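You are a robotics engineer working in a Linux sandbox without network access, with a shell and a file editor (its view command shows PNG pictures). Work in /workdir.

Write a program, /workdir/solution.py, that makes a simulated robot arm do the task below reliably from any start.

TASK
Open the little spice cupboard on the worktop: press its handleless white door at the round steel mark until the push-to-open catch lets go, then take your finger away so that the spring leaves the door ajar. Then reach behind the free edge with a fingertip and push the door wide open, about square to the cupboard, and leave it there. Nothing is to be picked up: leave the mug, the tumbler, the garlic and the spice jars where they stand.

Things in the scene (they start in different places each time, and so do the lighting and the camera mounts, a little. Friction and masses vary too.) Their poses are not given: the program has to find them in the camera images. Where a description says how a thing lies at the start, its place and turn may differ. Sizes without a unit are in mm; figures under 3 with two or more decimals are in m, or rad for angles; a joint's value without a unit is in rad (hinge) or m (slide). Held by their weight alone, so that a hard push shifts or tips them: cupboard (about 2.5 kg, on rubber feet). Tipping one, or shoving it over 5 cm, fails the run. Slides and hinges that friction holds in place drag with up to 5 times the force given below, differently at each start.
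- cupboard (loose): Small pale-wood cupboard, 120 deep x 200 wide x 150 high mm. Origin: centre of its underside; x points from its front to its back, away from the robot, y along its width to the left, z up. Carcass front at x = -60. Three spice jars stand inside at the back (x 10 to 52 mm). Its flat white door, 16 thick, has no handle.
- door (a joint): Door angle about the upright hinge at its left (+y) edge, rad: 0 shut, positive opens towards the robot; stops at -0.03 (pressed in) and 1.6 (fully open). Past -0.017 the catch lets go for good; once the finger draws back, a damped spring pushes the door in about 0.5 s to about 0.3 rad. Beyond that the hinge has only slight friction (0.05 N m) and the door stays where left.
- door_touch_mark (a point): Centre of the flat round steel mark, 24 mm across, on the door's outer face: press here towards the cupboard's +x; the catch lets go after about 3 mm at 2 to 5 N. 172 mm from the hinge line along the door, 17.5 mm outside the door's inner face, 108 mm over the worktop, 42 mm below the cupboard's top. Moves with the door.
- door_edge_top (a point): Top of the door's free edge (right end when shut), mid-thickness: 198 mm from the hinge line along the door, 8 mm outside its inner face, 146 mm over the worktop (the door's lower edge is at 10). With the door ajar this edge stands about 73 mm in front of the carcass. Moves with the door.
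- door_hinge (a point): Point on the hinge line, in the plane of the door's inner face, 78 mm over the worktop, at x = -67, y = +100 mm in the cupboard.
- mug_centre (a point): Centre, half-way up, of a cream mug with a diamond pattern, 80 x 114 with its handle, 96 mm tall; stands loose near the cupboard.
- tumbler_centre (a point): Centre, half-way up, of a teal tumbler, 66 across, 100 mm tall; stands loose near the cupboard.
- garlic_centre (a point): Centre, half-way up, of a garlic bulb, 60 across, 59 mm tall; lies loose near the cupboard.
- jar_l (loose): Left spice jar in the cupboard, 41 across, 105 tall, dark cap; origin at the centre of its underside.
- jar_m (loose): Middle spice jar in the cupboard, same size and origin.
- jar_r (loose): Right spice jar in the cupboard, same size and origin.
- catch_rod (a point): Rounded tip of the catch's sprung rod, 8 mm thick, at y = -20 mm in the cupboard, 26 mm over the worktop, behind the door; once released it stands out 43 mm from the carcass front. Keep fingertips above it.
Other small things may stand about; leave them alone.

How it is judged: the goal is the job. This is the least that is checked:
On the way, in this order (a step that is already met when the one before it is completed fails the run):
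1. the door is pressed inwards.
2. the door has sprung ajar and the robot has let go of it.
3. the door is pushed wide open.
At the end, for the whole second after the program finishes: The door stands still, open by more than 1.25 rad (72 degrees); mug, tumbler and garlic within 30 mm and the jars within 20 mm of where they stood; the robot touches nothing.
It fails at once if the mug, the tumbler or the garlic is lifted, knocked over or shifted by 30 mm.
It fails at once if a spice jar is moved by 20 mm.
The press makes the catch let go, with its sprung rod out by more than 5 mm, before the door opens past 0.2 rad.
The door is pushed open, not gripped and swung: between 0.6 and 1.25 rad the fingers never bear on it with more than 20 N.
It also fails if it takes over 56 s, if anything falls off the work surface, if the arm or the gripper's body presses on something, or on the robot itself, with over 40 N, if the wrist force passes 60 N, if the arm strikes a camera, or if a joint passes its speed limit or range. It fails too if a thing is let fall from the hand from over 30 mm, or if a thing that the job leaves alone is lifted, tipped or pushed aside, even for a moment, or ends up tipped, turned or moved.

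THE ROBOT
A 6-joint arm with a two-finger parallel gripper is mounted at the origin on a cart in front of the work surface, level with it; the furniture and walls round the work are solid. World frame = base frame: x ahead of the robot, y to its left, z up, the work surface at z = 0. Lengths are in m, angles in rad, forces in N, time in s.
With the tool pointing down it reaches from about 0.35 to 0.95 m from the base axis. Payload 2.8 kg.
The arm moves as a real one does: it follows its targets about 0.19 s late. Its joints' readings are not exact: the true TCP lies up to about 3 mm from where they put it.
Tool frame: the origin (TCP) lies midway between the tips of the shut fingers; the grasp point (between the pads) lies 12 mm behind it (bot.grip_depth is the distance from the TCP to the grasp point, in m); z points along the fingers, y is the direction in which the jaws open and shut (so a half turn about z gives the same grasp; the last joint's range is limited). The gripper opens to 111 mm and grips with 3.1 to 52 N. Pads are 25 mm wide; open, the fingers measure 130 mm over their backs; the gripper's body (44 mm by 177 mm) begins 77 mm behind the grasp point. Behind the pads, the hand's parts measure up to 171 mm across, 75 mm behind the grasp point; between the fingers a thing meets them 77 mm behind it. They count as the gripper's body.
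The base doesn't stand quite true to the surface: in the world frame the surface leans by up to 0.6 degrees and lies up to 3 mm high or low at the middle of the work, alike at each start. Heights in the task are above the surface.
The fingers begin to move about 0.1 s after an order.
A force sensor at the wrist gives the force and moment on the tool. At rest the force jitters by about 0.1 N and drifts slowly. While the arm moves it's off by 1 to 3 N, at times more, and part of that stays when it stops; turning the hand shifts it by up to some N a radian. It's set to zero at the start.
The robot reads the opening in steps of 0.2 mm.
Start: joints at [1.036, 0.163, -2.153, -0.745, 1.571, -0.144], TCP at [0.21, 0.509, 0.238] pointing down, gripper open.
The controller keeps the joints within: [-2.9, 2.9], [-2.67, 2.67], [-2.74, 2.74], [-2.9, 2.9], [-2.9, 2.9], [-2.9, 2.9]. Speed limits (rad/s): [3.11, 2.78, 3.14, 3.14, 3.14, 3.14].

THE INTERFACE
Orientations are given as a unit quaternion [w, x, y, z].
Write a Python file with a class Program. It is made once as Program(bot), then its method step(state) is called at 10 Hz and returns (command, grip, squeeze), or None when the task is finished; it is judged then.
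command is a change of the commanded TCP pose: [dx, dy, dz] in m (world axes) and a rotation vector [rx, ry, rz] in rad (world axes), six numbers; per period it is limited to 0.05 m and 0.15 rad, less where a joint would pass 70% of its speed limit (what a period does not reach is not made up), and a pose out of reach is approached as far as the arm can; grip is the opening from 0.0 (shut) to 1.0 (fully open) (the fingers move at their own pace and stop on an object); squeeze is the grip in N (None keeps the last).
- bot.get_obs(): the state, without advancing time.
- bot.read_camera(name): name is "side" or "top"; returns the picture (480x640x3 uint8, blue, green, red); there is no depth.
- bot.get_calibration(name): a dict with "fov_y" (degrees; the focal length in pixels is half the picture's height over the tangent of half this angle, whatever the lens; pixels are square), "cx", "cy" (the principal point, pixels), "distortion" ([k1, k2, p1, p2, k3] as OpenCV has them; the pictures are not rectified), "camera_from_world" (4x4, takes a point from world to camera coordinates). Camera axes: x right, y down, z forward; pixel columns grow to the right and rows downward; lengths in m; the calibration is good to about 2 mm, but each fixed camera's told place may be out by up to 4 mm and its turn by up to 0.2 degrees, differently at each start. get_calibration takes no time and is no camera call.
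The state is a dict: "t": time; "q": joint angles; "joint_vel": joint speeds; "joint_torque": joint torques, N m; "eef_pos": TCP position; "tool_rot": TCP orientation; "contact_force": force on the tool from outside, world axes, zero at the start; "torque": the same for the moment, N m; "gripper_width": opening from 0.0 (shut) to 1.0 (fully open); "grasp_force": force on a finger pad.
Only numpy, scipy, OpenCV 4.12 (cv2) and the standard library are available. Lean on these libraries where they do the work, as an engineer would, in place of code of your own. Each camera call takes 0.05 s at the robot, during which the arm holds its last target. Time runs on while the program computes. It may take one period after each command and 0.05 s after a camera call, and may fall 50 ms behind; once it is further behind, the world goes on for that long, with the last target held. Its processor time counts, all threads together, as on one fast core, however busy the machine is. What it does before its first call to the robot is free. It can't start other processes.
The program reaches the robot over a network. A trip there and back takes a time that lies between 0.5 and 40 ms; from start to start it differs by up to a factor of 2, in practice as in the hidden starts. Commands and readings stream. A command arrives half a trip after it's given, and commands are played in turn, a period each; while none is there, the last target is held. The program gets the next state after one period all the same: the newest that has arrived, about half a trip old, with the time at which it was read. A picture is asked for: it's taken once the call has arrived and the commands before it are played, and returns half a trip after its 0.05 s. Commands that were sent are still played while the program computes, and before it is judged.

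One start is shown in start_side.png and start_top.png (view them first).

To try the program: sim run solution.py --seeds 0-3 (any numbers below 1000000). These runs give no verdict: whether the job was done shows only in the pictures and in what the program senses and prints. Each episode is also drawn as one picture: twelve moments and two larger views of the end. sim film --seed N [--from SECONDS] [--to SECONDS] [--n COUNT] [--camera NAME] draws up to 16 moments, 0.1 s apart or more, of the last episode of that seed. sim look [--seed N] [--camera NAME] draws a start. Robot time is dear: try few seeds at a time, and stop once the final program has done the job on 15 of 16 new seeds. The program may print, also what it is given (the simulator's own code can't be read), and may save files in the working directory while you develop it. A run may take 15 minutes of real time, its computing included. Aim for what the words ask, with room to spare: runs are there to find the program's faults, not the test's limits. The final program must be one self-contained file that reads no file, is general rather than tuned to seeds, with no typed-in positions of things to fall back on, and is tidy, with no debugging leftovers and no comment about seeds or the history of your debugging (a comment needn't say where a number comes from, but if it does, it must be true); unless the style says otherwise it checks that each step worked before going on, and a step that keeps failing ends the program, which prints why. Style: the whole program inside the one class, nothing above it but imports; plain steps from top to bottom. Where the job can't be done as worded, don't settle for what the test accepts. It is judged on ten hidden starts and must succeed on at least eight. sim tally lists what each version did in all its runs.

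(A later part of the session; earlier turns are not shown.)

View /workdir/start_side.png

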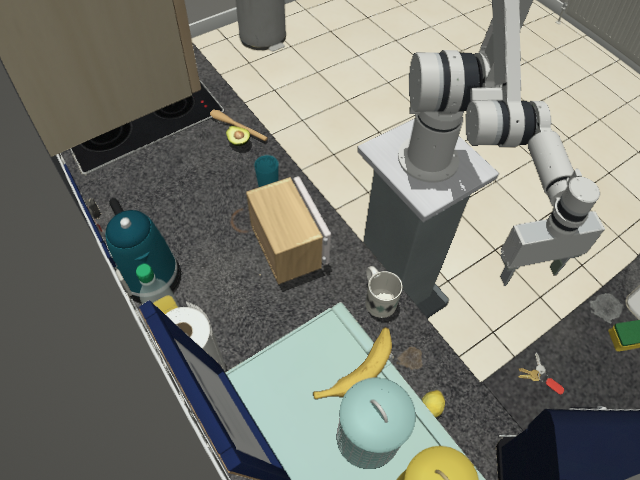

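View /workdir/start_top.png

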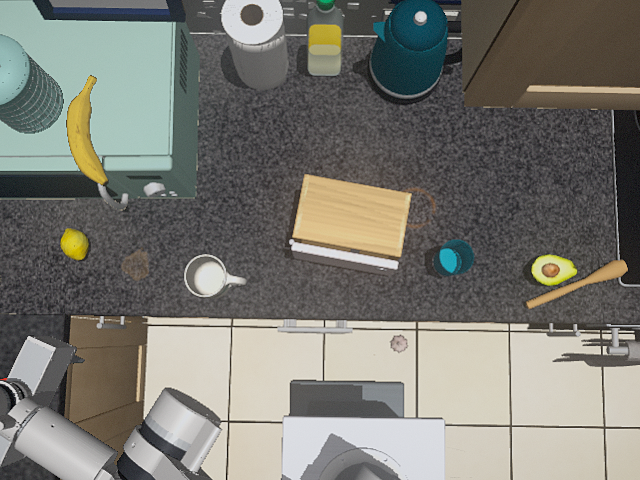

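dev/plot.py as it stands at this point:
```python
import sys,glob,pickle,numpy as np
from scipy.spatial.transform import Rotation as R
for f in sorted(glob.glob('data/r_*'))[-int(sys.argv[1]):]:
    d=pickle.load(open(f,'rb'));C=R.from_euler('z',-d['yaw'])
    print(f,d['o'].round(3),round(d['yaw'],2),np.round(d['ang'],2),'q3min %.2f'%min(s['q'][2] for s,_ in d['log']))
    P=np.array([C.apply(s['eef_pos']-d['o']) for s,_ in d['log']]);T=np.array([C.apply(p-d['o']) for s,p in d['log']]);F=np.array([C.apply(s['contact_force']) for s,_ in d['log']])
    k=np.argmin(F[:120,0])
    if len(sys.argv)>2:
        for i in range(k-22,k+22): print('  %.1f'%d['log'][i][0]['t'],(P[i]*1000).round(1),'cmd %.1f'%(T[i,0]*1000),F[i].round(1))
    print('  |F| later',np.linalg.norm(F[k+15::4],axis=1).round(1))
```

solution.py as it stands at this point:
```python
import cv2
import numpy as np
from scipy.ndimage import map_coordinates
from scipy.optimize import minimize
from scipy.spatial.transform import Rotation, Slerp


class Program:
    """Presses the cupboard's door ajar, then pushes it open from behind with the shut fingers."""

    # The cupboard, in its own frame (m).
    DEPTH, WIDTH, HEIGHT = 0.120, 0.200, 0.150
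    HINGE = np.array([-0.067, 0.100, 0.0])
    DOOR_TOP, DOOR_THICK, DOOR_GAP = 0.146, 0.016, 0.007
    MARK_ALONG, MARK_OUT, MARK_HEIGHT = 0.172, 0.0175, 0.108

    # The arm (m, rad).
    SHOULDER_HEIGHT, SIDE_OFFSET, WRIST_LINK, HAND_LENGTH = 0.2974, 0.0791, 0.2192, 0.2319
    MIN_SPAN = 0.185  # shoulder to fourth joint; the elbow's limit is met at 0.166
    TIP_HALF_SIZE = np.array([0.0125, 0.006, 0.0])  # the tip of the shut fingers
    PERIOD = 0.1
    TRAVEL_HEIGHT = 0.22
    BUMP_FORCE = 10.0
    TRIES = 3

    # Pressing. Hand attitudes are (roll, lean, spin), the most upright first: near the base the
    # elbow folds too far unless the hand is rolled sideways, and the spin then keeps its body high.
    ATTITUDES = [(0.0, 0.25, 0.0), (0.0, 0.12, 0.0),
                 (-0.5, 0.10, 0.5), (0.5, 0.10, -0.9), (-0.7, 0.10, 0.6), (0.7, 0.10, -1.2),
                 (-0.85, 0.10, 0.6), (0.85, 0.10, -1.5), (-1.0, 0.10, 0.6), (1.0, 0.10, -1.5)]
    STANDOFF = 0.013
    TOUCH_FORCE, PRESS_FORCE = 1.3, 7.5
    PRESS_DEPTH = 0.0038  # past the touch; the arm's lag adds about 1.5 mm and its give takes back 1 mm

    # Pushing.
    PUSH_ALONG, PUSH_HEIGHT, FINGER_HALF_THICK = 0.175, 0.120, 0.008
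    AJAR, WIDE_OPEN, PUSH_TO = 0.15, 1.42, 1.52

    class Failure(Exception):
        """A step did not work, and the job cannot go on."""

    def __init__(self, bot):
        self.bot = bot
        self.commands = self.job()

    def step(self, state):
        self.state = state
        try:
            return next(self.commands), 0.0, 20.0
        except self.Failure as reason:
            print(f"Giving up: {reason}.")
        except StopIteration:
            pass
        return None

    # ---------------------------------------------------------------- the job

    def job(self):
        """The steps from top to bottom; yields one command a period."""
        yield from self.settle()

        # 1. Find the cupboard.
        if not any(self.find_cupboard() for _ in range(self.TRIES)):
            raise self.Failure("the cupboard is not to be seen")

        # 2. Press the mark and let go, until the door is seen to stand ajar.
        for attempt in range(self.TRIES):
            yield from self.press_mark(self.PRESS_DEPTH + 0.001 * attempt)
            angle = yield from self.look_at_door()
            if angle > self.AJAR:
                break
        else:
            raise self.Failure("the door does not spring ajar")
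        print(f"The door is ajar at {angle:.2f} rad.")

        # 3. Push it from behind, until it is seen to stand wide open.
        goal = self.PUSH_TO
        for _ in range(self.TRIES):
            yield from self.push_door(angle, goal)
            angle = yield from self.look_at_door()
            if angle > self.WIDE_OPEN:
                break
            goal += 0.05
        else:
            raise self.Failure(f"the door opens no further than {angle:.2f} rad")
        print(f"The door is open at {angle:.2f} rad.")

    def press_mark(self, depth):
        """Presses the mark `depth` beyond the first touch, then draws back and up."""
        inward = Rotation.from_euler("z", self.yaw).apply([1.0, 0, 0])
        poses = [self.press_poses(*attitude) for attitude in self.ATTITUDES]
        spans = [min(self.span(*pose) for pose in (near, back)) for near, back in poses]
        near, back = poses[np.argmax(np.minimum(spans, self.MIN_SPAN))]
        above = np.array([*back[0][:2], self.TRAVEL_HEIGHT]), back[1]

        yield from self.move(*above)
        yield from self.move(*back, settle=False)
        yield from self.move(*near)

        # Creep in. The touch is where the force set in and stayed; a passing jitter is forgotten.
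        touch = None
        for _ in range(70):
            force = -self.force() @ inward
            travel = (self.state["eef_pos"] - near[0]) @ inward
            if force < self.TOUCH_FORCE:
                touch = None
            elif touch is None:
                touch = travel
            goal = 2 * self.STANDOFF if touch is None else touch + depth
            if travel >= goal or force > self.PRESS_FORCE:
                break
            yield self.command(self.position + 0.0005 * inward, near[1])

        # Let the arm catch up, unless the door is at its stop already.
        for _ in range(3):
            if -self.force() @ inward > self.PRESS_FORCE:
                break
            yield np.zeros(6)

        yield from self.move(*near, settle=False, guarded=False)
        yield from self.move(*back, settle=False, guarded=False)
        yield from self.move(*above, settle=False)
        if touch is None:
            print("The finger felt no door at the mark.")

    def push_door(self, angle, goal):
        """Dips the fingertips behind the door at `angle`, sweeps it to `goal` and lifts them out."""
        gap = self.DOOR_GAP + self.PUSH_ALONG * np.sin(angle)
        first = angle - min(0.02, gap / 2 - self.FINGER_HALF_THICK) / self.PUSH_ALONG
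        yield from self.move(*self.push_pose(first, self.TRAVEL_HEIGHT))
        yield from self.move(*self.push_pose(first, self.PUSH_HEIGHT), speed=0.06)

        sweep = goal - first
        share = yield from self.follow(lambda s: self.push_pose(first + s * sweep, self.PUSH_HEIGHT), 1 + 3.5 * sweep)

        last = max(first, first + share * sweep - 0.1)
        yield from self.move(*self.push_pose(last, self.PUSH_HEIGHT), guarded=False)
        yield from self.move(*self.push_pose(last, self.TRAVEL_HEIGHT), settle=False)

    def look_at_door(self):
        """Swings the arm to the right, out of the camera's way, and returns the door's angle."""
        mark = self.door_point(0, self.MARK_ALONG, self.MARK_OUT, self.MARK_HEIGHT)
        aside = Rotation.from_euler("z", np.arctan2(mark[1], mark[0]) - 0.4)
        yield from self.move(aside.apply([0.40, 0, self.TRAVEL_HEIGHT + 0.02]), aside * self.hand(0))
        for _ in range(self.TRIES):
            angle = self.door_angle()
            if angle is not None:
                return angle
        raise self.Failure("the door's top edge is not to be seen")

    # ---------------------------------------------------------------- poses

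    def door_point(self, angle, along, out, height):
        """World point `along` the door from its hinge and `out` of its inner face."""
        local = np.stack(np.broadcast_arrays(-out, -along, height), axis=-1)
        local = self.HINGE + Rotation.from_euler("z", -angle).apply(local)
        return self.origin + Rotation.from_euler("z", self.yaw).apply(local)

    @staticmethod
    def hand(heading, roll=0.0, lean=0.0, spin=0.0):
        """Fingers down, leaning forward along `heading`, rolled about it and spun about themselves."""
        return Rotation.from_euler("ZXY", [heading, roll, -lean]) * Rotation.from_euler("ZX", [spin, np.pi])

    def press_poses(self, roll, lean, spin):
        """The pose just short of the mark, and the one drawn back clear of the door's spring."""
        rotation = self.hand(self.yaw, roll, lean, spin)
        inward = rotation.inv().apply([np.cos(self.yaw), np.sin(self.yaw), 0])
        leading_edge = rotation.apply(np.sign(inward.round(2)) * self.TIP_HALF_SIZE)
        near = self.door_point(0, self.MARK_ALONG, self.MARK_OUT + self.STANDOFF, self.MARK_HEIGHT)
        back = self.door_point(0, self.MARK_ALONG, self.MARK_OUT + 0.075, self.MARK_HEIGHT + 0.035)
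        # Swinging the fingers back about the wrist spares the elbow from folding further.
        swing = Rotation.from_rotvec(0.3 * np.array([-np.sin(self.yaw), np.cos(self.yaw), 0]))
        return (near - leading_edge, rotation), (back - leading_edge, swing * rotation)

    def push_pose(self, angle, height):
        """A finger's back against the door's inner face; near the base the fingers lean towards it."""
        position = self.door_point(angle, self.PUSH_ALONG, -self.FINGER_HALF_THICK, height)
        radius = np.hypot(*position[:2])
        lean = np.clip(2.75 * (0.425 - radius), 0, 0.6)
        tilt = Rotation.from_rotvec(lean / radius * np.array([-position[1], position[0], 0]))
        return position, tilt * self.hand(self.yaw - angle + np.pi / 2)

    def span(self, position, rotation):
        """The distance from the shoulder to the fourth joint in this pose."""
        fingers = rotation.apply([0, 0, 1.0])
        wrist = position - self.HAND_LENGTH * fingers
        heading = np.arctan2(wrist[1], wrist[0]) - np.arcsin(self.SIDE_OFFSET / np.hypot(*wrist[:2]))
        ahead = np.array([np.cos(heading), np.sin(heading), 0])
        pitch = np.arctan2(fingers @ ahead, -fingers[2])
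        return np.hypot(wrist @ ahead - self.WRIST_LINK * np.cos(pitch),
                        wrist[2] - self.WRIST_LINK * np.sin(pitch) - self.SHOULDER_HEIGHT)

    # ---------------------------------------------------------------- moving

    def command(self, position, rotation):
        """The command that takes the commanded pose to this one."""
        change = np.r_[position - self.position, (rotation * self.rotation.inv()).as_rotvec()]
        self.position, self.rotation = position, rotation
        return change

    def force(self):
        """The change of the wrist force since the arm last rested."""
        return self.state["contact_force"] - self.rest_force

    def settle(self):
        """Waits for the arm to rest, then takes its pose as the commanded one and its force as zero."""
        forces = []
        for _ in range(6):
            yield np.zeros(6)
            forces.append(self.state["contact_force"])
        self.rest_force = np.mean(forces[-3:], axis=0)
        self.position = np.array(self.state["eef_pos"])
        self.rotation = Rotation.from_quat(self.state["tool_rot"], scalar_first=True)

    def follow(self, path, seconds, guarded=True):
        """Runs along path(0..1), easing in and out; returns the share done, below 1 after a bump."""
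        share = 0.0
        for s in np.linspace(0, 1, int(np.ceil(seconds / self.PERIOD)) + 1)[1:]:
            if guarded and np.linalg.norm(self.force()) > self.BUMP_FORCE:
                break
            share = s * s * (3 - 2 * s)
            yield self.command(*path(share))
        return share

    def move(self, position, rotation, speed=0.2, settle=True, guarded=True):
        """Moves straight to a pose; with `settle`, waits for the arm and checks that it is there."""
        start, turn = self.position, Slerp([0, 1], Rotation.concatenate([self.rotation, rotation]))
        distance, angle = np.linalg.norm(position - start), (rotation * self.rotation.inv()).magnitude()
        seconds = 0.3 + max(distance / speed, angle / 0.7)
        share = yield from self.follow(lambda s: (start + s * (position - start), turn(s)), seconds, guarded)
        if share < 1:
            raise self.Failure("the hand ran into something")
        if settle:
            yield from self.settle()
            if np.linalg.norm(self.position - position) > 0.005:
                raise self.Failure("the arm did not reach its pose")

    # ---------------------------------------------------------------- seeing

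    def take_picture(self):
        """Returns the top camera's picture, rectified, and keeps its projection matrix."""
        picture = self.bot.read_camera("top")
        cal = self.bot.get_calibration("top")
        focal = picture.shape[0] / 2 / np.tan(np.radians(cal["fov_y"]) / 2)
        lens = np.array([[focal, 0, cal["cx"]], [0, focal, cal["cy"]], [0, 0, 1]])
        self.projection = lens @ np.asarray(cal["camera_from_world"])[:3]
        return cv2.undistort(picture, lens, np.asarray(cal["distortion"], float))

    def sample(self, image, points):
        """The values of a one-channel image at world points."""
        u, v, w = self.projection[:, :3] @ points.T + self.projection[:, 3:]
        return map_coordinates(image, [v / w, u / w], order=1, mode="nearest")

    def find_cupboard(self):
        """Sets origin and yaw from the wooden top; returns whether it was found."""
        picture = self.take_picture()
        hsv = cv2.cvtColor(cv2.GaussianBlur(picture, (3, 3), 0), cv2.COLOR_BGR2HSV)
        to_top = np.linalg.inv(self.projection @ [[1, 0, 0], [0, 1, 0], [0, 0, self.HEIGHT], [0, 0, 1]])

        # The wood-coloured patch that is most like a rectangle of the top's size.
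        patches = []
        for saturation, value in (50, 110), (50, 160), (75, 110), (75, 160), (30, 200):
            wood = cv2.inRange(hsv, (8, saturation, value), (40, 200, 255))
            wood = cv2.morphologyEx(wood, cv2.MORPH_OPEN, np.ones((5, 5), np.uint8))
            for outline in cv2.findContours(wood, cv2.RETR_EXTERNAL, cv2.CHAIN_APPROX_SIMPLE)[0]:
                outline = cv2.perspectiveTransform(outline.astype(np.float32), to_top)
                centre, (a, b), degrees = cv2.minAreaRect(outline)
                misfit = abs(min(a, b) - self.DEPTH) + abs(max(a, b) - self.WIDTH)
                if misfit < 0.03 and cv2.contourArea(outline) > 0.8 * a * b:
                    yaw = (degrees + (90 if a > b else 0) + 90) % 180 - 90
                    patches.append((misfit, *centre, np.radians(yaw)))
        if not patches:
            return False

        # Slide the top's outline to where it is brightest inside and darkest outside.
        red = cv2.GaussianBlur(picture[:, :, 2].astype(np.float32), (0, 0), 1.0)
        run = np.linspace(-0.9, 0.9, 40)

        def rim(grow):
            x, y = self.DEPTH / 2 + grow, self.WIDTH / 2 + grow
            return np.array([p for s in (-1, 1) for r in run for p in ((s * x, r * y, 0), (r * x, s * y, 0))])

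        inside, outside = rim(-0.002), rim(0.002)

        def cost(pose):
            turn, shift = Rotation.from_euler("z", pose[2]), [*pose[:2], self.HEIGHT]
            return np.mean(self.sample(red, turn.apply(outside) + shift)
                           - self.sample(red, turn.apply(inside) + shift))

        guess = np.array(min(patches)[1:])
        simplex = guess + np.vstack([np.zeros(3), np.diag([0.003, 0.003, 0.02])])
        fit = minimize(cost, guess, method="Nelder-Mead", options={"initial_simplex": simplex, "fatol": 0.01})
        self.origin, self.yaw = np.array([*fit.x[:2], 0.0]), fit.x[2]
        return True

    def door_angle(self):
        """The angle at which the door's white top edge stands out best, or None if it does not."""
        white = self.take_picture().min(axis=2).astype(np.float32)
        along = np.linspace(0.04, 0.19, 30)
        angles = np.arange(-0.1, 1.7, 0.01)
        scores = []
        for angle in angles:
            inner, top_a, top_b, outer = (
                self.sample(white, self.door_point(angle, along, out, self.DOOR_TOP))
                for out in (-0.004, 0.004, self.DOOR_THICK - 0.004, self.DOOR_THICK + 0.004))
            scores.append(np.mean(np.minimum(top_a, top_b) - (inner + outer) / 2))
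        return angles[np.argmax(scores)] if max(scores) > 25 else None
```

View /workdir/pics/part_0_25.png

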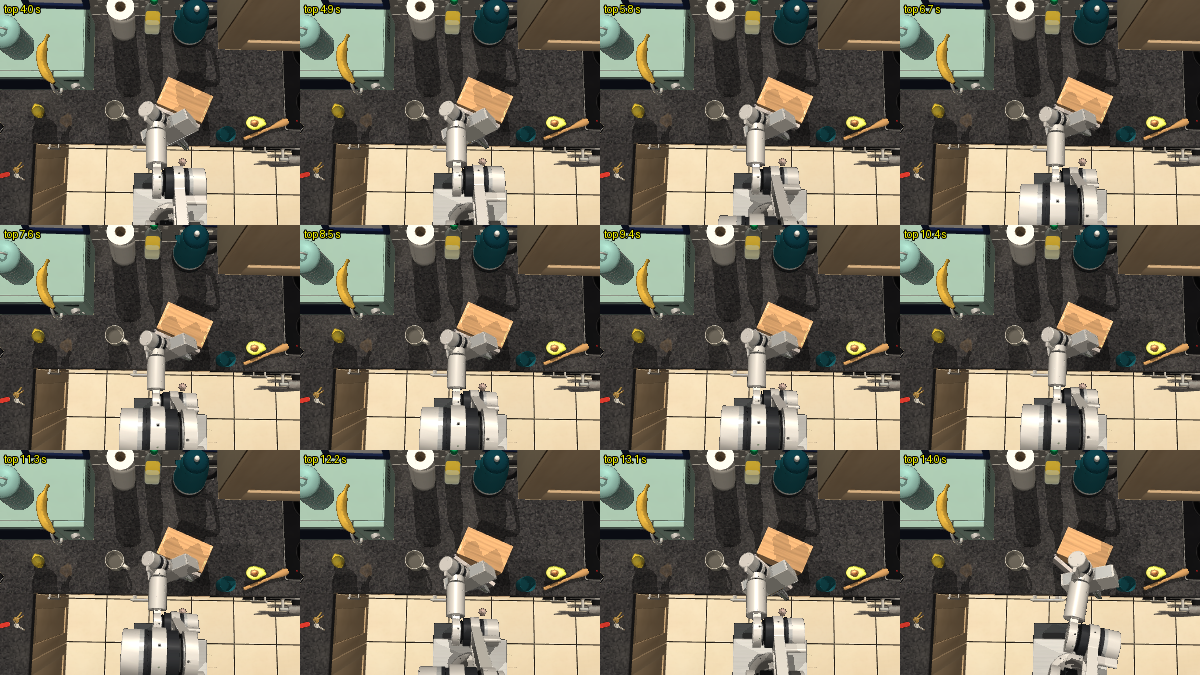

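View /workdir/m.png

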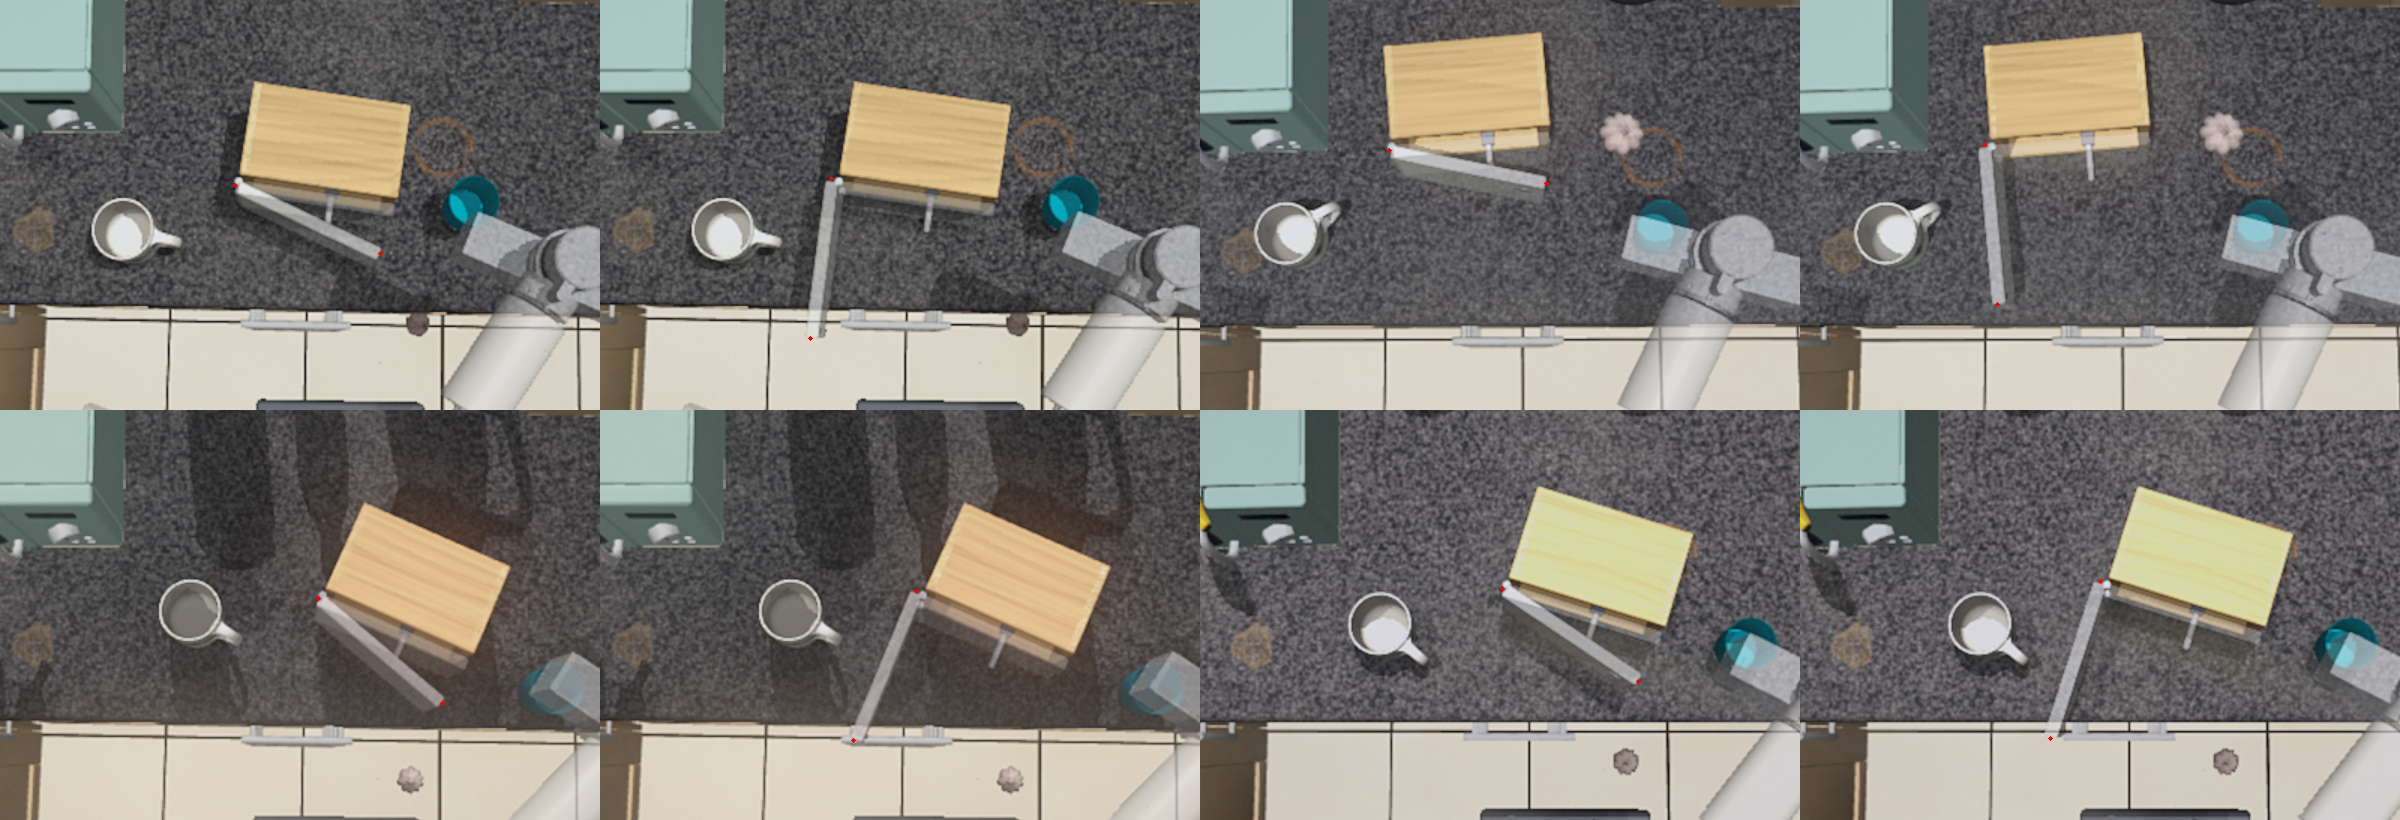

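```bash
cd /workdir; python3 - <<'E'
s=open('solution.py').read()
def rep(a,b):
    global s
    assert s.count(a)==1,a
    s=s.replace(a,b)
rep("  # past the touch; the arm's lag adds about 1.5 mm and its give takes back 1 mm","  # past the touch; the lagging arm runs on by about 1.5 mm more")
rep("        poses = [self.press_poses","\n        # The first attitude that leaves the elbow room, or else the one that leaves it most.\n        poses = [self.press_poses")
rep("    # Pushing.\n","    # Pushing (m, rad).\n")
open('solution.py','w').write(s)
E
sed -n 1,150p solution.py; sim run solution.py --seeds 1000-1007
```

```text
import cv2
import numpy as np
from scipy.ndimage import map_coordinates
from scipy.optimize import minimize
from scipy.spatial.transform import Rotation, Slerp


class Program:
    """Presses the cupboard's door ajar, then pushes it open from behind with the shut fingers."""

    # The cupboard, in its own frame (m).
    DEPTH, WIDTH, HEIGHT = 0.120, 0.200, 0.150
    HINGE = np.array([-0.067, 0.100, 0.0])
    DOOR_TOP, DOOR_THICK, DOOR_GAP = 0.146, 0.016, 0.007
    MARK_ALONG, MARK_OUT, MARK_HEIGHT = 0.172, 0.0175, 0.108

    # The arm (m, rad).
    SHOULDER_HEIGHT, SIDE_OFFSET, WRIST_LINK, HAND_LENGTH = 0.2974, 0.0791, 0.2192, 0.2319
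    MIN_SPAN = 0.185  # shoulder to fourth joint; the elbow's limit is met at 0.166
    TIP_HALF_SIZE = np.array([0.0125, 0.006, 0.0])  # the tip of the shut fingers
    PERIOD = 0.1
    TRAVEL_HEIGHT = 0.22
    BUMP_FORCE = 10.0
    TRIES = 3

    # Pressing. Hand attitudes are (roll, lean, spin), the most upright first: near the base the
    # elbow folds too far unless the hand is rolled sideways, and the spin then keeps its body high.
    ATTITUDES = [(0.0, 0.25, 0.0), (0.0, 0.12, 0.0),
                 (-0.5, 0.10, 0.5), (0.5, 0.10, -0.9), (-0.7, 0.10, 0.6), (0.7, 0.10, -1.2),
                 (-0.85, 0.10, 0.6), (0.85, 0.10, -1.5), (-1.0, 0.10, 0.6), (1.0, 0.10, -1.5)]
    STANDOFF = 0.013
    TOUCH_FORCE, PRESS_FORCE = 1.3, 7.5
    PRESS_DEPTH = 0.0038  # past the touch; the lagging arm runs on by about 1.5 mm more

    # Pushing (m, rad).
    PUSH_ALONG, PUSH_HEIGHT, FINGER_HALF_THICK = 0.175, 0.120, 0.008
    AJAR, WIDE_OPEN, PUSH_TO = 0.15, 1.42, 1.52

    class Failure(Exception):
        """A step did not work, and the job cannot go on."""

    def __init__(self, bot):
        self.bot = bot
        self.commands = self.job()

    def step(self, state):
        self.state = state
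        try:
            return next(self.commands), 0.0, 20.0
        except self.Failure as reason:
            print(f"Giving up: {reason}.")
        except StopIteration:
            pass
        return None

    # ---------------------------------------------------------------- the job

    def job(self):
        """The steps from top to bottom; yields one command a period."""
        yield from self.settle()

        # 1. Find the cupboard.
        if not any(self.find_cupboard() for _ in range(self.TRIES)):
            raise self.Failure("the cupboard is not to be seen")

        # 2. Press the mark and let go, until the door is seen to stand ajar.
        for attempt in range(self.TRIES):
            yield from self.press_mark(self.PRESS_DEPTH + 0.001 * attempt)
            angle = yield from self.look_at_door()
            if angle > self.AJAR:
                break
        else:
            raise self.Failure("the door does not spring ajar")
        print(f"The door is ajar at {angle:.2f} rad.")

        # 3. Push it from behind, until it is seen to stand wide open.
        goal = self.PUSH_TO
        for _ in range(self.TRIES):
            yield from self.push_door(angle, goal)
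            angle = yield from self.look_at_door()
            if angle > self.WIDE_OPEN:
                break
            goal += 0.05
        else:
            raise self.Failure(f"the door opens no further than {angle:.2f} rad")
        print(f"The door is open at {angle:.2f} rad.")

    def press_mark(self, depth):
        """Presses the mark `depth` beyond the first touch, then draws back and up."""
        inward = Rotation.from_euler("z", self.yaw).apply([1.0, 0, 0])

        # The first attitude that leaves the elbow room, or else the one that leaves it most.
        poses = [self.press_poses(*attitude) for attitude in self.ATTITUDES]
        spans = [min(self.span(*pose) for pose in (near, back)) for near, back in poses]
        near, back = poses[np.argmax(np.minimum(spans, self.MIN_SPAN))]
        above = np.array([*back[0][:2], self.TRAVEL_HEIGHT]), back[1]

        yield from self.move(*above)
        yield from self.move(*back, settle=False)
        yield from self.move(*near)

        # Creep in. The touch is where the force set in and stayed; a passing jitter is forgotten.
        touch = None
        for _ in range(70):
            force = -self.force() @ inward
            travel = (self.state["eef_pos"] - near[0]) @ inward
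            if force < self.TOUCH_FORCE:
                touch = None
            elif touch is None:
                touch = travel
            goal = 2 * self.STANDOFF if touch is None else touch + depth
            if travel >= goal or force > self.PRESS_FORCE:
                break
            yield self.command(self.position + 0.0005 * inward, near[1])

        # Let the arm catch up, unless the door is at its stop already.
        for _ in range(3):
            if -self.force() @ inward > self.PRESS_FORCE:
                break
            yield np.zeros(6)

        yield from self.move(*near, settle=False, guarded=False)
        yield from self.move(*back, settle=False, guarded=False)
        yield from self.move(*above, settle=False)
        if touch is None:
            print("The finger felt no door at the mark.")

    def push_door(self, angle, goal):
        """Dips the fingertips behind the door at `angle`, sweeps it to `goal` and lifts them out."""
        gap = self.DOOR_GAP + self.PUSH_ALONG * np.sin(angle)
        first = angle - min(0.02, gap / 2 - self.FINGER_HALF_THICK) / self.PUSH_ALONG
        yield from self.move(*self.push_pose(first, self.TRAVEL_HEIGHT))
        yield from self.move(*self.push_pose(first, self.PUSH_HEIGHT), speed=0.06)

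        sweep = goal - first
        share = yield from self.follow(lambda s: self.push_pose(first + s * sweep, self.PUSH_HEIGHT), 1 + 3.5 * sweep)

        last = max(first, first + share * sweep - 0.1)
        yield from self.move(*self.push_pose(last, self.PUSH_HEIGHT), guarded=False)
        yield from self.move(*self.push_pose(last, self.TRAVEL_HEIGHT), settle=False)

    def look_at_door(self):
        """Swings the arm to the right, out of the camera's way, and returns the door's angle."""
        mark = self.door_point(0, self.MARK_ALONG, self.MARK_OUT, self.MARK_HEIGHT)
        aside = Rotation.from_euler("z", np.arctan2(mark[1], mark[0]) - 0.4)
        yield from self.move(aside.apply([0.40, 0, self.TRAVEL_HEIGHT + 0.02]), aside * self.hand(0))
        for _ in range(self.TRIES):
            angle = self.door_angle()
            if angle is not None:
                return angle
seed 1000: ran (31.09 s)
  peaks (forces smoothed over 0.04 s; joint_speed as a share of its limit): {'wrist_N': 5.57, 'joint_speed': 0.43}
  printed:
    The door is ajar at 0.30 rad.
    The door is open at 1.54 rad.
seed 1001: ran (33.48 s)
  peaks (forces smoothed over 0.04 s; joint_speed as a share of its limit): {'wrist_N': 5.34, 'joint_speed': 0.34}
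  printed:
    The door is ajar at 0.28 rad.
    The door is open at 1.51 rad.
seed 1002: ran (31.9 s)
  peaks (forces smoothed over 0.04 s; joint_speed as a share of its limit): {'wrist_N': 4.62, 'joint_speed': 0.42}
  printed:
    The door is ajar at 0.29 rad.
    The door is open at 1.51 rad.
seed 1003: ran (31.7 s)
  peaks (forces smoothed over 0.04 s; joint_speed as a share of its limit): {'wrist_N': 5.6, 'joint_speed': 0.41}
  printed:
    The door is ajar at 0.29 rad.
    The door is open at 1.55 rad.
seed 1004: ran (32.7 s)
  peaks (forces smoothed over 0.04 s; joint_speed as a share of its limit): {'wrist_N': 4.64, 'joint_speed': 0.45}
  printed:
    The door is ajar at 0.31 rad.
    The door is open at 1.51 rad.
seed 1005: ran (32.35 s, 0.05 s of it while the program computed)
  peaks (forces smoothed over 0.04 s; joint_speed as a share of its limit): {'wrist_N': 5.25, 'joint_speed': 0.42}
  printed:
    The door is ajar at 0.29 rad.
    The door is open at 1.50 rad.
seed 1006: ran (32.14 s, 0.06 s of it while the program computed)
  peaks (forces smoothed over 0.04 s; joint_speed as a share of its limit): {'wrist_N': 5.76, 'joint_speed': 0.36}
  printed:
    The door is ajar at 0.31 rad.
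    The door is open at 1.54 rad.
seed 1007: ran (32.5 s)
  peaks (forces smoothed over 0.04 s; joint_speed as a share of its limit): {'wrist_N': 4.63, 'joint_speed': 0.35}
  printed:
    The door is ajar at 0.29 rad.
    The door is open at 1.51 rad.
seed 1000 drawn, picture: /workdir/pics/film_20_1000.png
seed 1001 drawn, picture: /workdir/pics/film_20_1001.png
seed 1002 drawn, picture: /workdir/pics/film_20_1002.png
seed 1003 drawn, picture: /workdir/pics/film_20_1003.png
seed 1004 drawn, picture: /workdir/pics/film_20_1004.png
seed 1005 drawn, picture: /workdir/pics/film_20_1005.png
seed 1006 drawn, picture: /workdir/pics/film_20_1006.png
seed 1007 drawn, picture: /workdir/pics/film_20_1007.png
8 run
```

```bash
cd /workdir; sim run solution.py --seeds 1008-1015 | grep -v drawn; sim tally
for s in $(seq 1000 1015); do sim look --seed $s --camera top | cut -d' ' -f2; done > dev/starts.txt
python3 - <<'E'
import cv2,glob,numpy as np
out=[]
for s,f in zip(range(1000,1016),open('dev/starts.txt').read().split()):
    E=cv2.imread(glob.glob(f'pics/film_*_{s}.png')[0])[675:1125,:600]
    S=cv2.resize(cv2.imread(f),(600,450),interpolation=cv2.INTER_AREA)
    I=cv2.addWeighted(E,.6,S,.4,0)[60:360,40:560].copy();cv2.putText(I,str(s),(5,290),0,.7,(0,0,255),2);out.append(I)
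cv2.imwrite('m.png',np.vstack([np.hstack(out[i:i+4]) for i in range(0,16,4)]))
E
```

View /workdir/m.png

```text
seed 1008: ran (31.45 s, 0.05 s of it while the program computed)
  peaks (forces smoothed over 0.04 s; joint_speed as a share of its limit): {'wrist_N': 5.08, 'joint_speed': 0.39}
  printed:
    The door is ajar at 0.29 rad.
    The door is open at 1.51 rad.
seed 1009: ran (31.98 s)
  peaks (forces smoothed over 0.04 s; joint_speed as a share of its limit): {'wrist_N': 5.35, 'joint_speed': 0.49}
  printed:
    The door is ajar at 0.29 rad.
    The door is open at 1.52 rad.
seed 1010: ran (32.54 s, 0.06 s of it while the program computed)
  peaks (forces smoothed over 0.04 s; joint_speed as a share of its limit): {'wrist_N': 5.17, 'joint_speed': 0.45}
  printed:
    The door is ajar at 0.30 rad.
    The door is open at 1.52 rad.
seed 1011: ran (30.69 s)
  peaks (forces smoothed over 0.04 s; joint_speed as a share of its limit): {'wrist_N': 5.52, 'joint_speed': 0.41}
  printed:
    The door is ajar at 0.29 rad.
    The door is open at 1.53 rad.
seed 1012: ran (31.31 s)
  peaks (forces smoothed over 0.04 s; joint_speed as a share of its limit): {'wrist_N': 4.58, 'joint_speed': 0.36}
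  printed:
    The door is ajar at 0.30 rad.
    The door is open at 1.52 rad.
seed 1013: ran (32.2 s)
  peaks (forces smoothed over 0.04 s; joint_speed as a share of its limit): {'wrist_N': 6.48, 'joint_speed': 0.47}
  printed:
    The door is ajar at 0.31 rad.
    The door is open at 1.54 rad.
seed 1014: ran (32.98 s)
  peaks (forces smoothed over 0.04 s; joint_speed as a share of its limit): {'wrist_N': 5.34, 'joint_speed': 0.32}
  printed:
    The door is ajar at 0.29 rad.
    The door is open at 1.55 rad.
seed 1015: ran (32.99 s)
  peaks (forces smoothed over 0.04 s; joint_speed as a share of its limit): {'wrist_N': 11.65, 'joint_speed': 0.35}
  printed:
    The door is ajar at 0.29 rad.
    The door is open at 1.56 rad.
8 run
version 1, dev/grab.py: 2 runs, on seeds 0-1; peak wrist force 0 N, highest fall 0 mm, largest shift of a thing to be left alone 0 mm
version 2, dev/kin.py: 1 runs, on seeds 4; peak wrist force 1 N, highest fall 0 mm, largest shift of a thing to be left alone 0 mm
version 3, dev/logged.py: 2 runs, on seeds 0-1; peak wrist force 7 N, highest fall 0 mm, largest shift of a thing to be left alone 0 mm
version 4, dev/logged.py: 3 runs, on seeds 3,22,25; peak wrist force 6 N, highest fall 0 mm, largest shift of a thing to be left alone 0 mm
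version 5, dev/logged.py: 4 runs, on seeds 24-27; peak wrist force 7 N, highest fall 0 mm, largest shift of a thing to be left alone 37 mm
version 6, solution.py as it stands: 16 runs, on seeds 1000-1015; peak wrist force 12 N, highest fall 0 mm, largest shift of a thing to be left alone 0 mm
```

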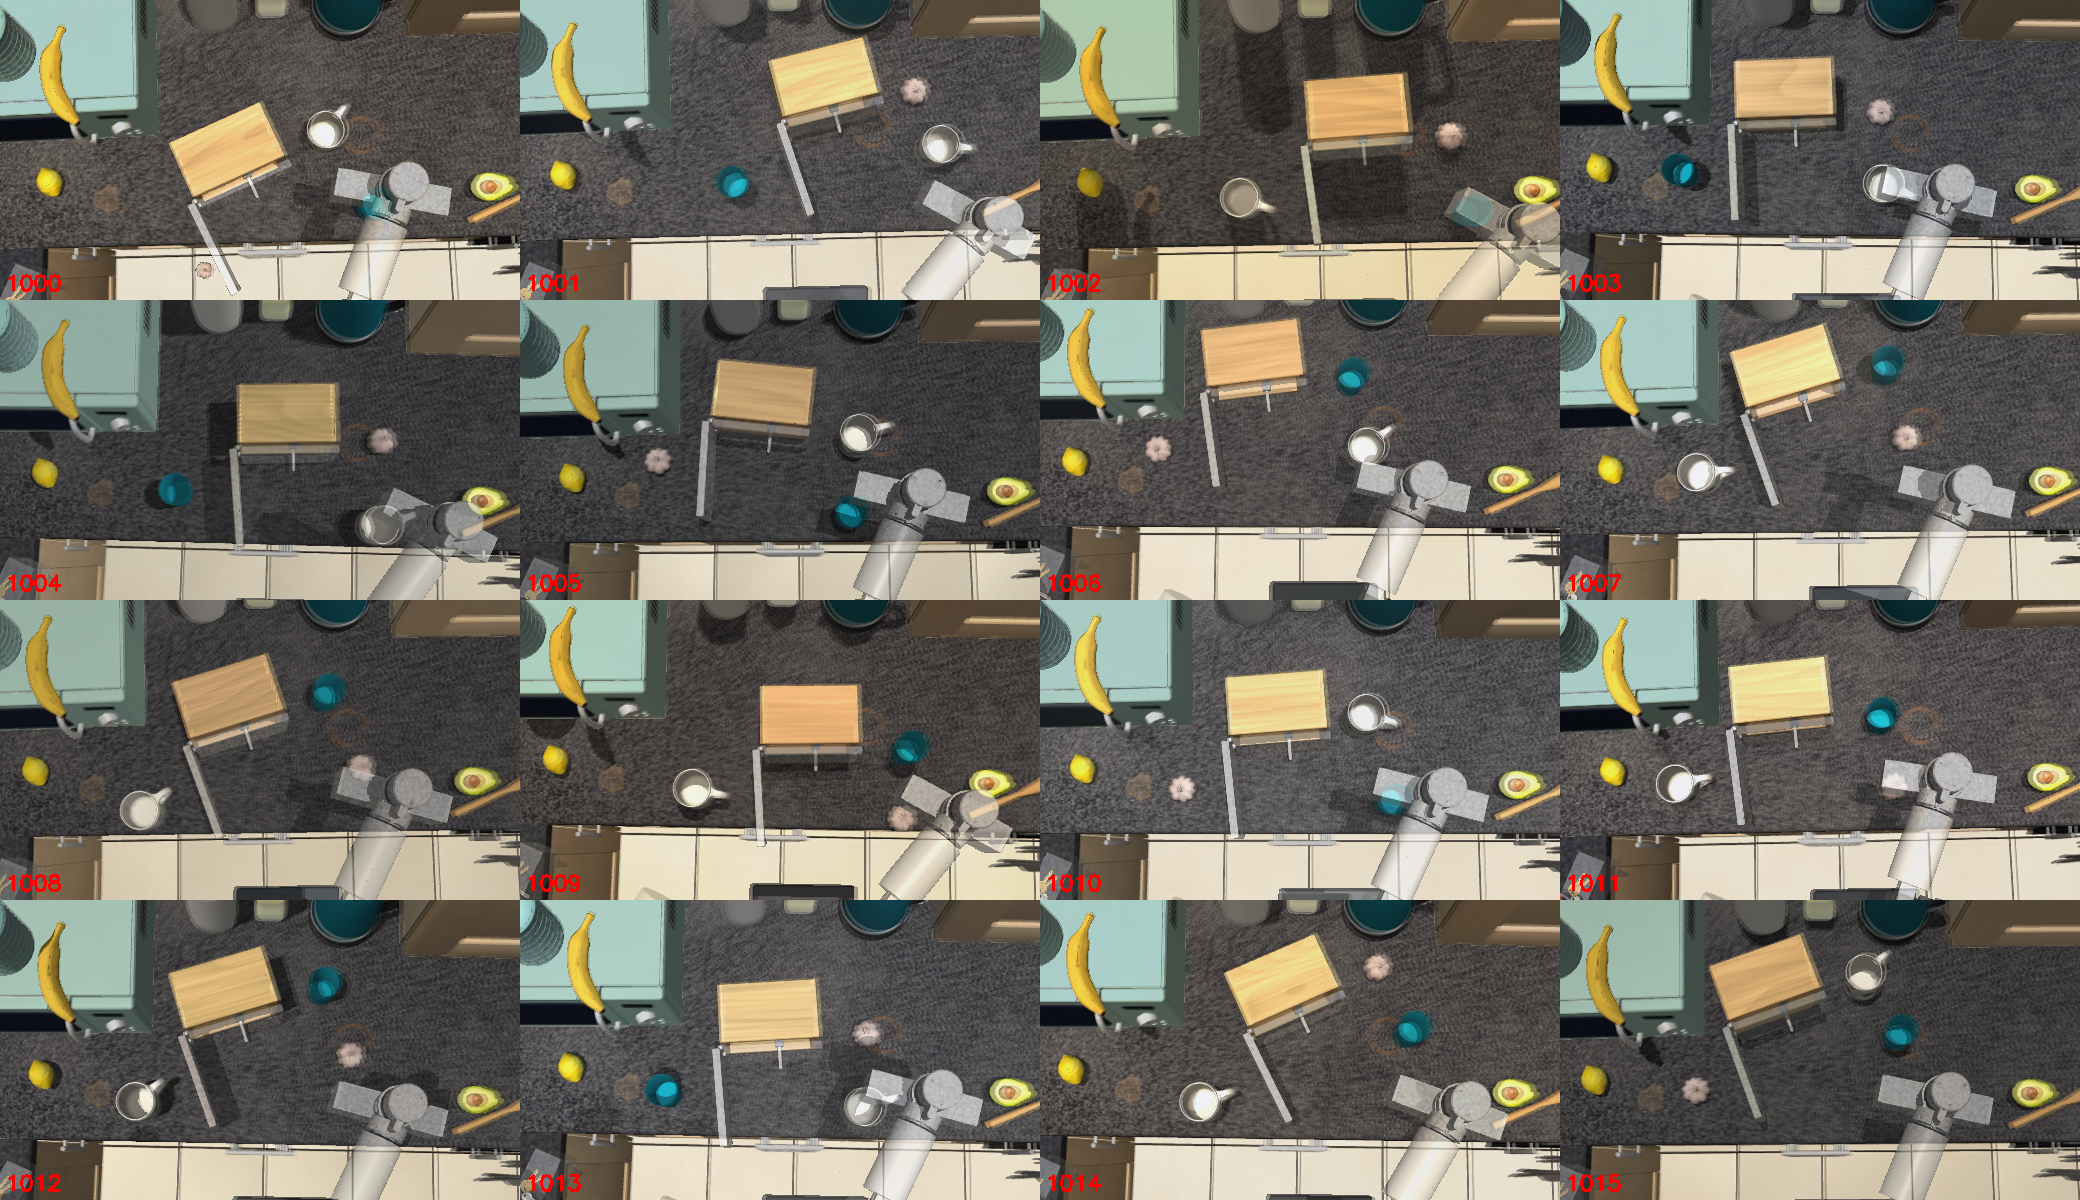

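```bash
cd /workdir; for s in 24 25 26 27; do sim film --seed $s --from 0 --to 0.8 --n 8 --camera top; done
python3 - <<'E'
import cv2,glob,numpy as np,pickle
out=[]
for f in sorted(glob.glob('data/r_*'))[-4:]:
    d=pickle.load(open(f,'rb'));print(d['o'],[p[2] for p in d['pics']])
    out.append(cv2.absdiff(d['pics'][0][0],d['pics'][-1][0]))
cv2.imwrite('m.png',np.vstack([np.hstack(out[:2]),np.hstack(out[2:])])*2)
E
ls -t pics | head -4
```

View /workdir/m.png

```text
picture: /workdir/pics/part_1_24.png
picture: /workdir/pics/part_2_25.png
picture: /workdir/pics/part_3_26.png
picture: /workdir/pics/part_4_27.png
[0.55078428 0.06724967 0.        ] [0.5917, 14.1583, 30.475]
[0.63116085 0.15177028 0.        ] [0.5917, 14.9583, 31.2917]
[ 0.51693616 -0.0446462   0.        ] [0.5917, 15.7583, 32.025]
[0.53618745 0.00710225 0.        ] [0.5917, 15.8583, 32.025]
part_4_27.png
part_3_26.png
part_2_25.png
part_1_24.png
```

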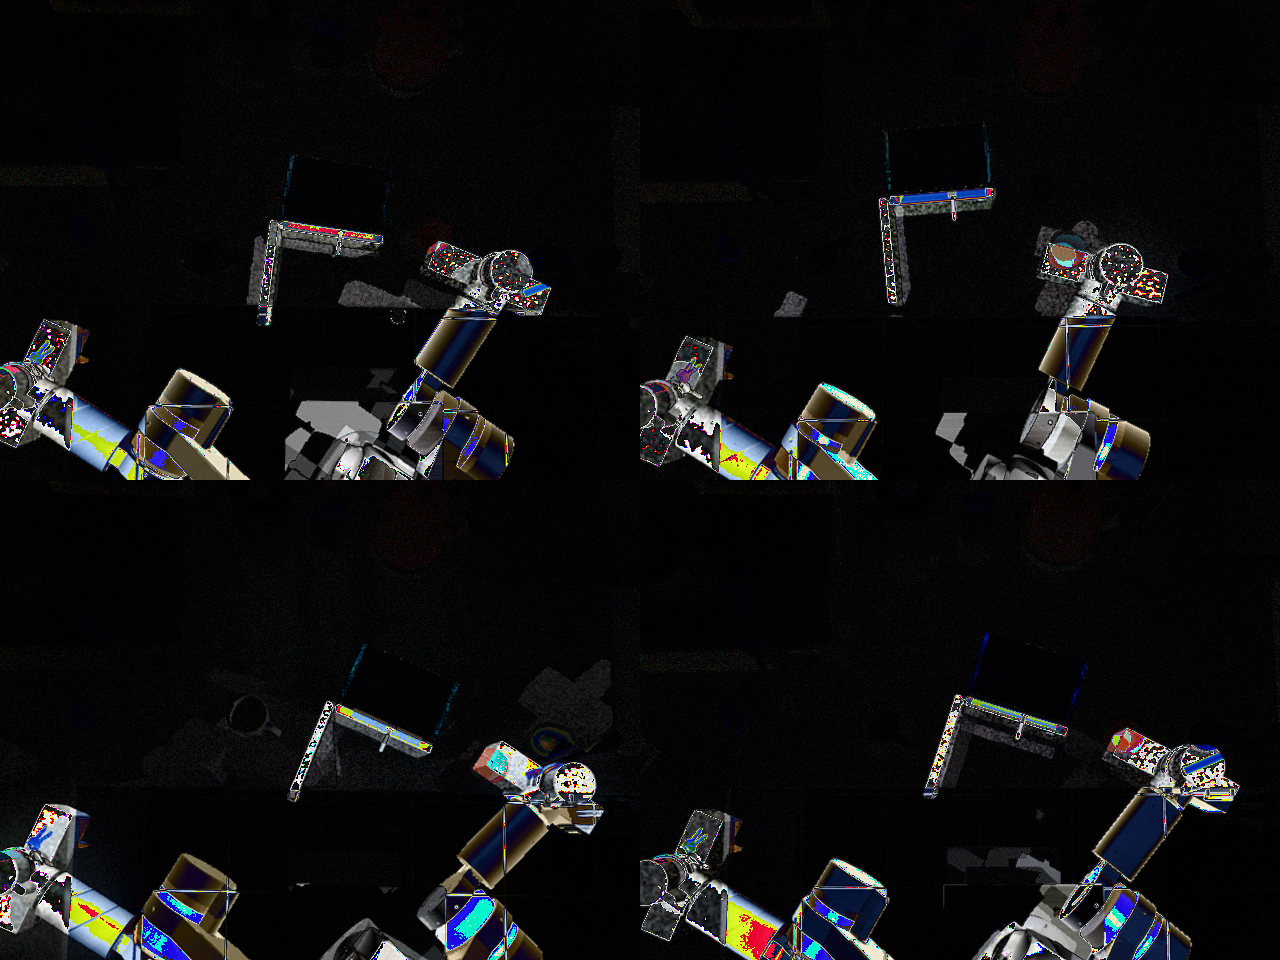

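```bash
cd /workdir; python3 - <<'E'
import cv2,numpy as np
rows=[]
for f in('part_4_27','part_1_24'):
    I=cv2.imread(f'pics/{f}.png');print(I.shape)
    rows.append(np.hstack([cv2.resize(I[r*225+125:r*225+185,c*300+160:c*300+215],None,fx=4,fy=4,interpolation=cv2.INTER_CUBIC) for r in(0,1) for c in range(4)]))
cv2.imwrite('m.png',np.vstack(rows))
E
cat > dev/idle.py <<'E'
import numpy as np
class Program:
    def __init__(s,bot): pass
    def step(s,st): return None if st['t']>2 else (np.zeros(6),1.0,None)
E
sim run dev/idle.py --seeds 27; cat solution.py dev/tail.py > dev/logged.py; sim run dev/logged.py --seeds 1015; python3 dev/plot.py 1 v; sim tally | tail -2
```

View /workdir/m.png

```text
(900, 1200, 3)
(900, 1200, 3)
seed 27: ran (3.41 s)
  peaks (forces smoothed over 0.04 s; joint_speed as a share of its limit): {'wrist_N': 0.02, 'joint_speed': 0.0}
seed 27 drawn, picture: /workdir/pics/film_29_27.png
1 run
seed 1015: ran (33.04 s, 0.05 s of it while the program computed)
  peaks (forces smoothed over 0.04 s; joint_speed as a share of its limit): {'wrist_N': 11.65, 'joint_speed': 0.35}
  printed:
    The door is ajar at 0.29 rad.
    The door is open at 1.56 rad.
seed 1015 drawn, picture: /workdir/pics/film_30_1015.png
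1 run
data/r_17992180092.pkl [0.668 0.207 0.   ] 0.35 [0.29 1.56] q3min -2.53
  8.9 [-98.5 -72.1 104.8] cmd -97.3 [-0.2 -0.3  0.3]
  9.0 [-98.  -72.1 104.8] cmd -96.8 [-0.  -0.1 -0.2]
  9.1 [-97.5 -72.1 104.8] cmd -96.3 [-0.1 -0.1  0.2]
  9.2 [-97.1 -72.2 104.7] cmd -95.8 [-0.3 -0.1 -0. ]
  9.3 [-96.5 -72.2 104.8] cmd -95.3 [-0.4 -0.2 -0.5]
  9.4 [-96.  -72.2 104.8] cmd -94.8 [-0.4 -0.4 -0.4]
  9.5 [-95.5 -72.2 104.8] cmd -94.3 [-0.3 -0.  -0.7]
  9.6 [-95.  -72.2 104.8] cmd -93.8 [-0.1 -0.4 -0.6]
  9.7 [-94.5 -72.2 104.8] cmd -93.3 [ 0.  -0.2 -0.2]
  9.8 [-94.1 -72.1 104.7] cmd -92.8 [-1.3 -0.6  0.6]
  9.9 [-93.7 -72.2 104.7] cmd -92.3 [-1.9 -0.1  1.1]
  10.0 [-93.2 -72.2 104.7] cmd -91.8 [-3.3 -0.8  1.3]
  10.1 [-92.7 -72.2 104.7] cmd -91.3 [-3.4 -0.5  1.4]
  10.2 [-92.2 -72.3 104.7] cmd -90.8 [-3.1 -0.4  1.1]
  10.3 [-91.7 -72.3 104.7] cmd -90.3 [-4.  -1.1  1.4]
  10.4 [-91.1 -72.3 104.8] cmd -89.8 [-4.3 -1.   1.8]
  10.5 [-90.7 -72.4 104.7] cmd -89.3 [-4.5 -2.1  1.5]
  10.6 [-90.2 -72.3 104.7] cmd -88.8 [-4.5 -2.1  1.8]
  10.7 [-89.7 -72.4 104.7] cmd -88.3 [-4.6 -1.8  1.8]
  10.8 [-89.1 -72.4 104.8] cmd -88.3 [-4.8 -2.8  2. ]
  10.9 [-88.8 -72.5 104.7] cmd -90.5 [-8.8 -2.4  4.5]
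  11.0 [-88.7 -72.5 104.6] cmd -95.8 [-10.6  -2.1   5.5]
  11.1 [-88.8 -72.5 104.6] cmd -102.1 [-10.6  -2.    5.3]
  11.2 [-89.7 -72.1 103.9] cmd -107.4 [-0.6  0.1  0. ]
  11.3 [-94.9 -70.3 102.2] cmd -109.6 [ 0.2 -0.7  1.7]
  11.4 [-101.9  -68.2  100.1] cmd -112.3 [-0.5  0.1  0.3]
  11.5 [-106.6  -68.7  100.7] cmd -119.3 [-0.6  1.2  0.5]
  11.6 [-109.   -70.   103.6] cmd -129.2 [-1.   0.8 -0.6]
  11.7 [-113.4  -70.5  105.9] cmd -140.6 [ 0.6  0.2 -1. ]
  11.8 [-120.5  -70.9  109.7] cmd -152.0 [ 0.  -0.7 -0.5]
  11.9 [-129.9  -71.3  115.6] cmd -161.9 [-1.7 -2.4 -1. ]
  12.0 [-142.4  -71.1  121.2] cmd -168.9 [-1.3 -0.5 -0.9]
  12.1 [-154.2  -71.   127.1] cmd -171.6 [-0.6 -2.4  0.2]
  12.2 [-162.6  -71.5  133.4] cmd -171.6 [ 1.2 -0.1 -1.2]
  12.3 [-168.3  -71.7  137.6] cmd -171.6 [-0.1  0.2  0.7]
  12.4 [-171.7  -71.6  139.8] cmd -171.6 [-0.4 -0.1  0. ]
  12.5 [-173.3  -71.7  143.5] cmd -171.6 [-0.7  0.1 -1.1]
  12.6 [-173.6  -71.8  151.9] cmd -171.6 [ 0.7 -0.3 -1.1]
  12.7 [-173.4  -71.9  164.5] cmd -171.6 [-0.4 -1.  -0.7]
  12.8 [-173.1  -72.   179. ] cmd -171.6 [-2.4 -0.  -0.4]
  12.9 [-172.7  -72.2  193.4] cmd -171.6 [ 0.1 -0.8 -0.1]
  13.0 [-172.5  -72.2  205.5] cmd -174.0 [-0.2 -0.7 -0.5]
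  13.1 [-172.4  -72.4  213.7] cmd -180.9 [-0.1  0.3  1. ]
  13.2 [-173.1  -72.3  217.2] cmd -191.4 [-0.6 -0.4 -0.5]
  |F| later [1.3 0.9 2.3 3.  1.7 1.3 0.3 0.8 1.1 1.3 0.6 1.2 1.6 1.5 0.4 0.2 0.1 1.2
 1.4 1.2 1.2 0.9 0.4 0.6 0.5 1.  2.  1.3 3.4 1.  1.2 1.5 2.7 1.8 2.3 1.3
 0.9 1.4 0.9 0.4 0.6 1.4 0.9 1.6 2.2 3.  1.3 0.3]
version 7, dev/idle.py: 1 runs, on seeds 27; peak wrist force 0 N, highest fall 0 mm, largest shift of a thing to be left alone 37 mm
version 8, dev/logged.py: 1 runs, on seeds 1015; peak wrist force 12 N, highest fall 0 mm, largest shift of a thing to be left alone 0 mm
```

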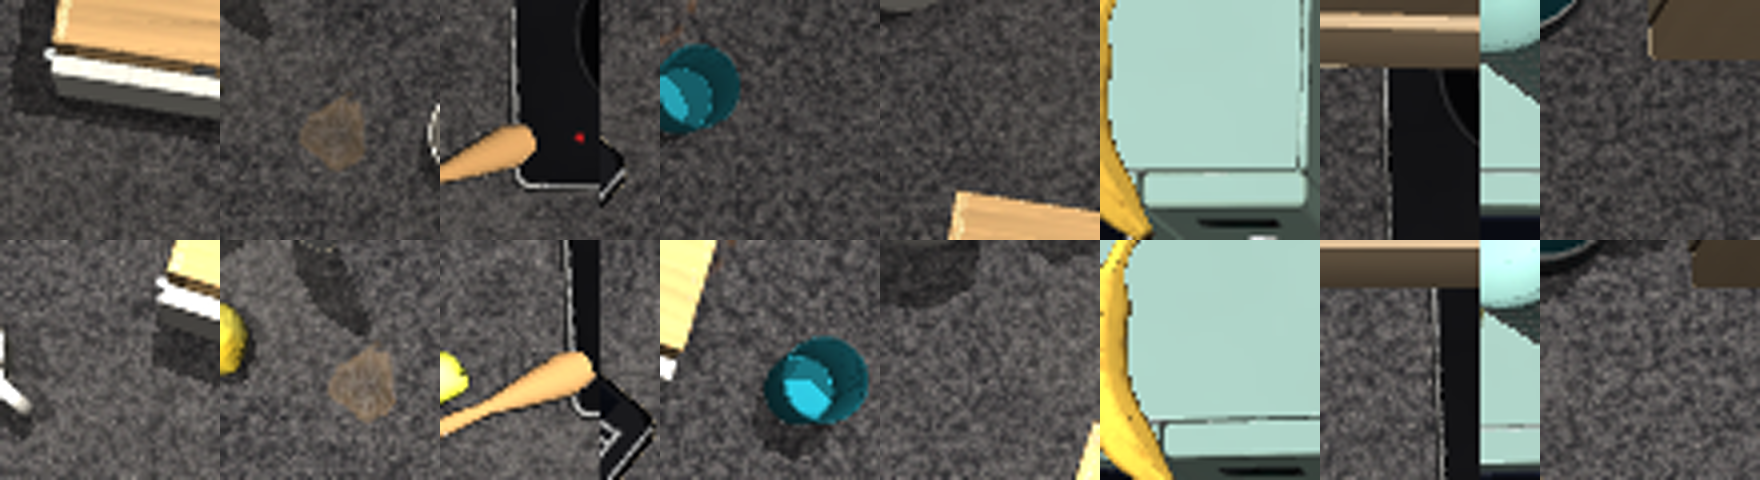

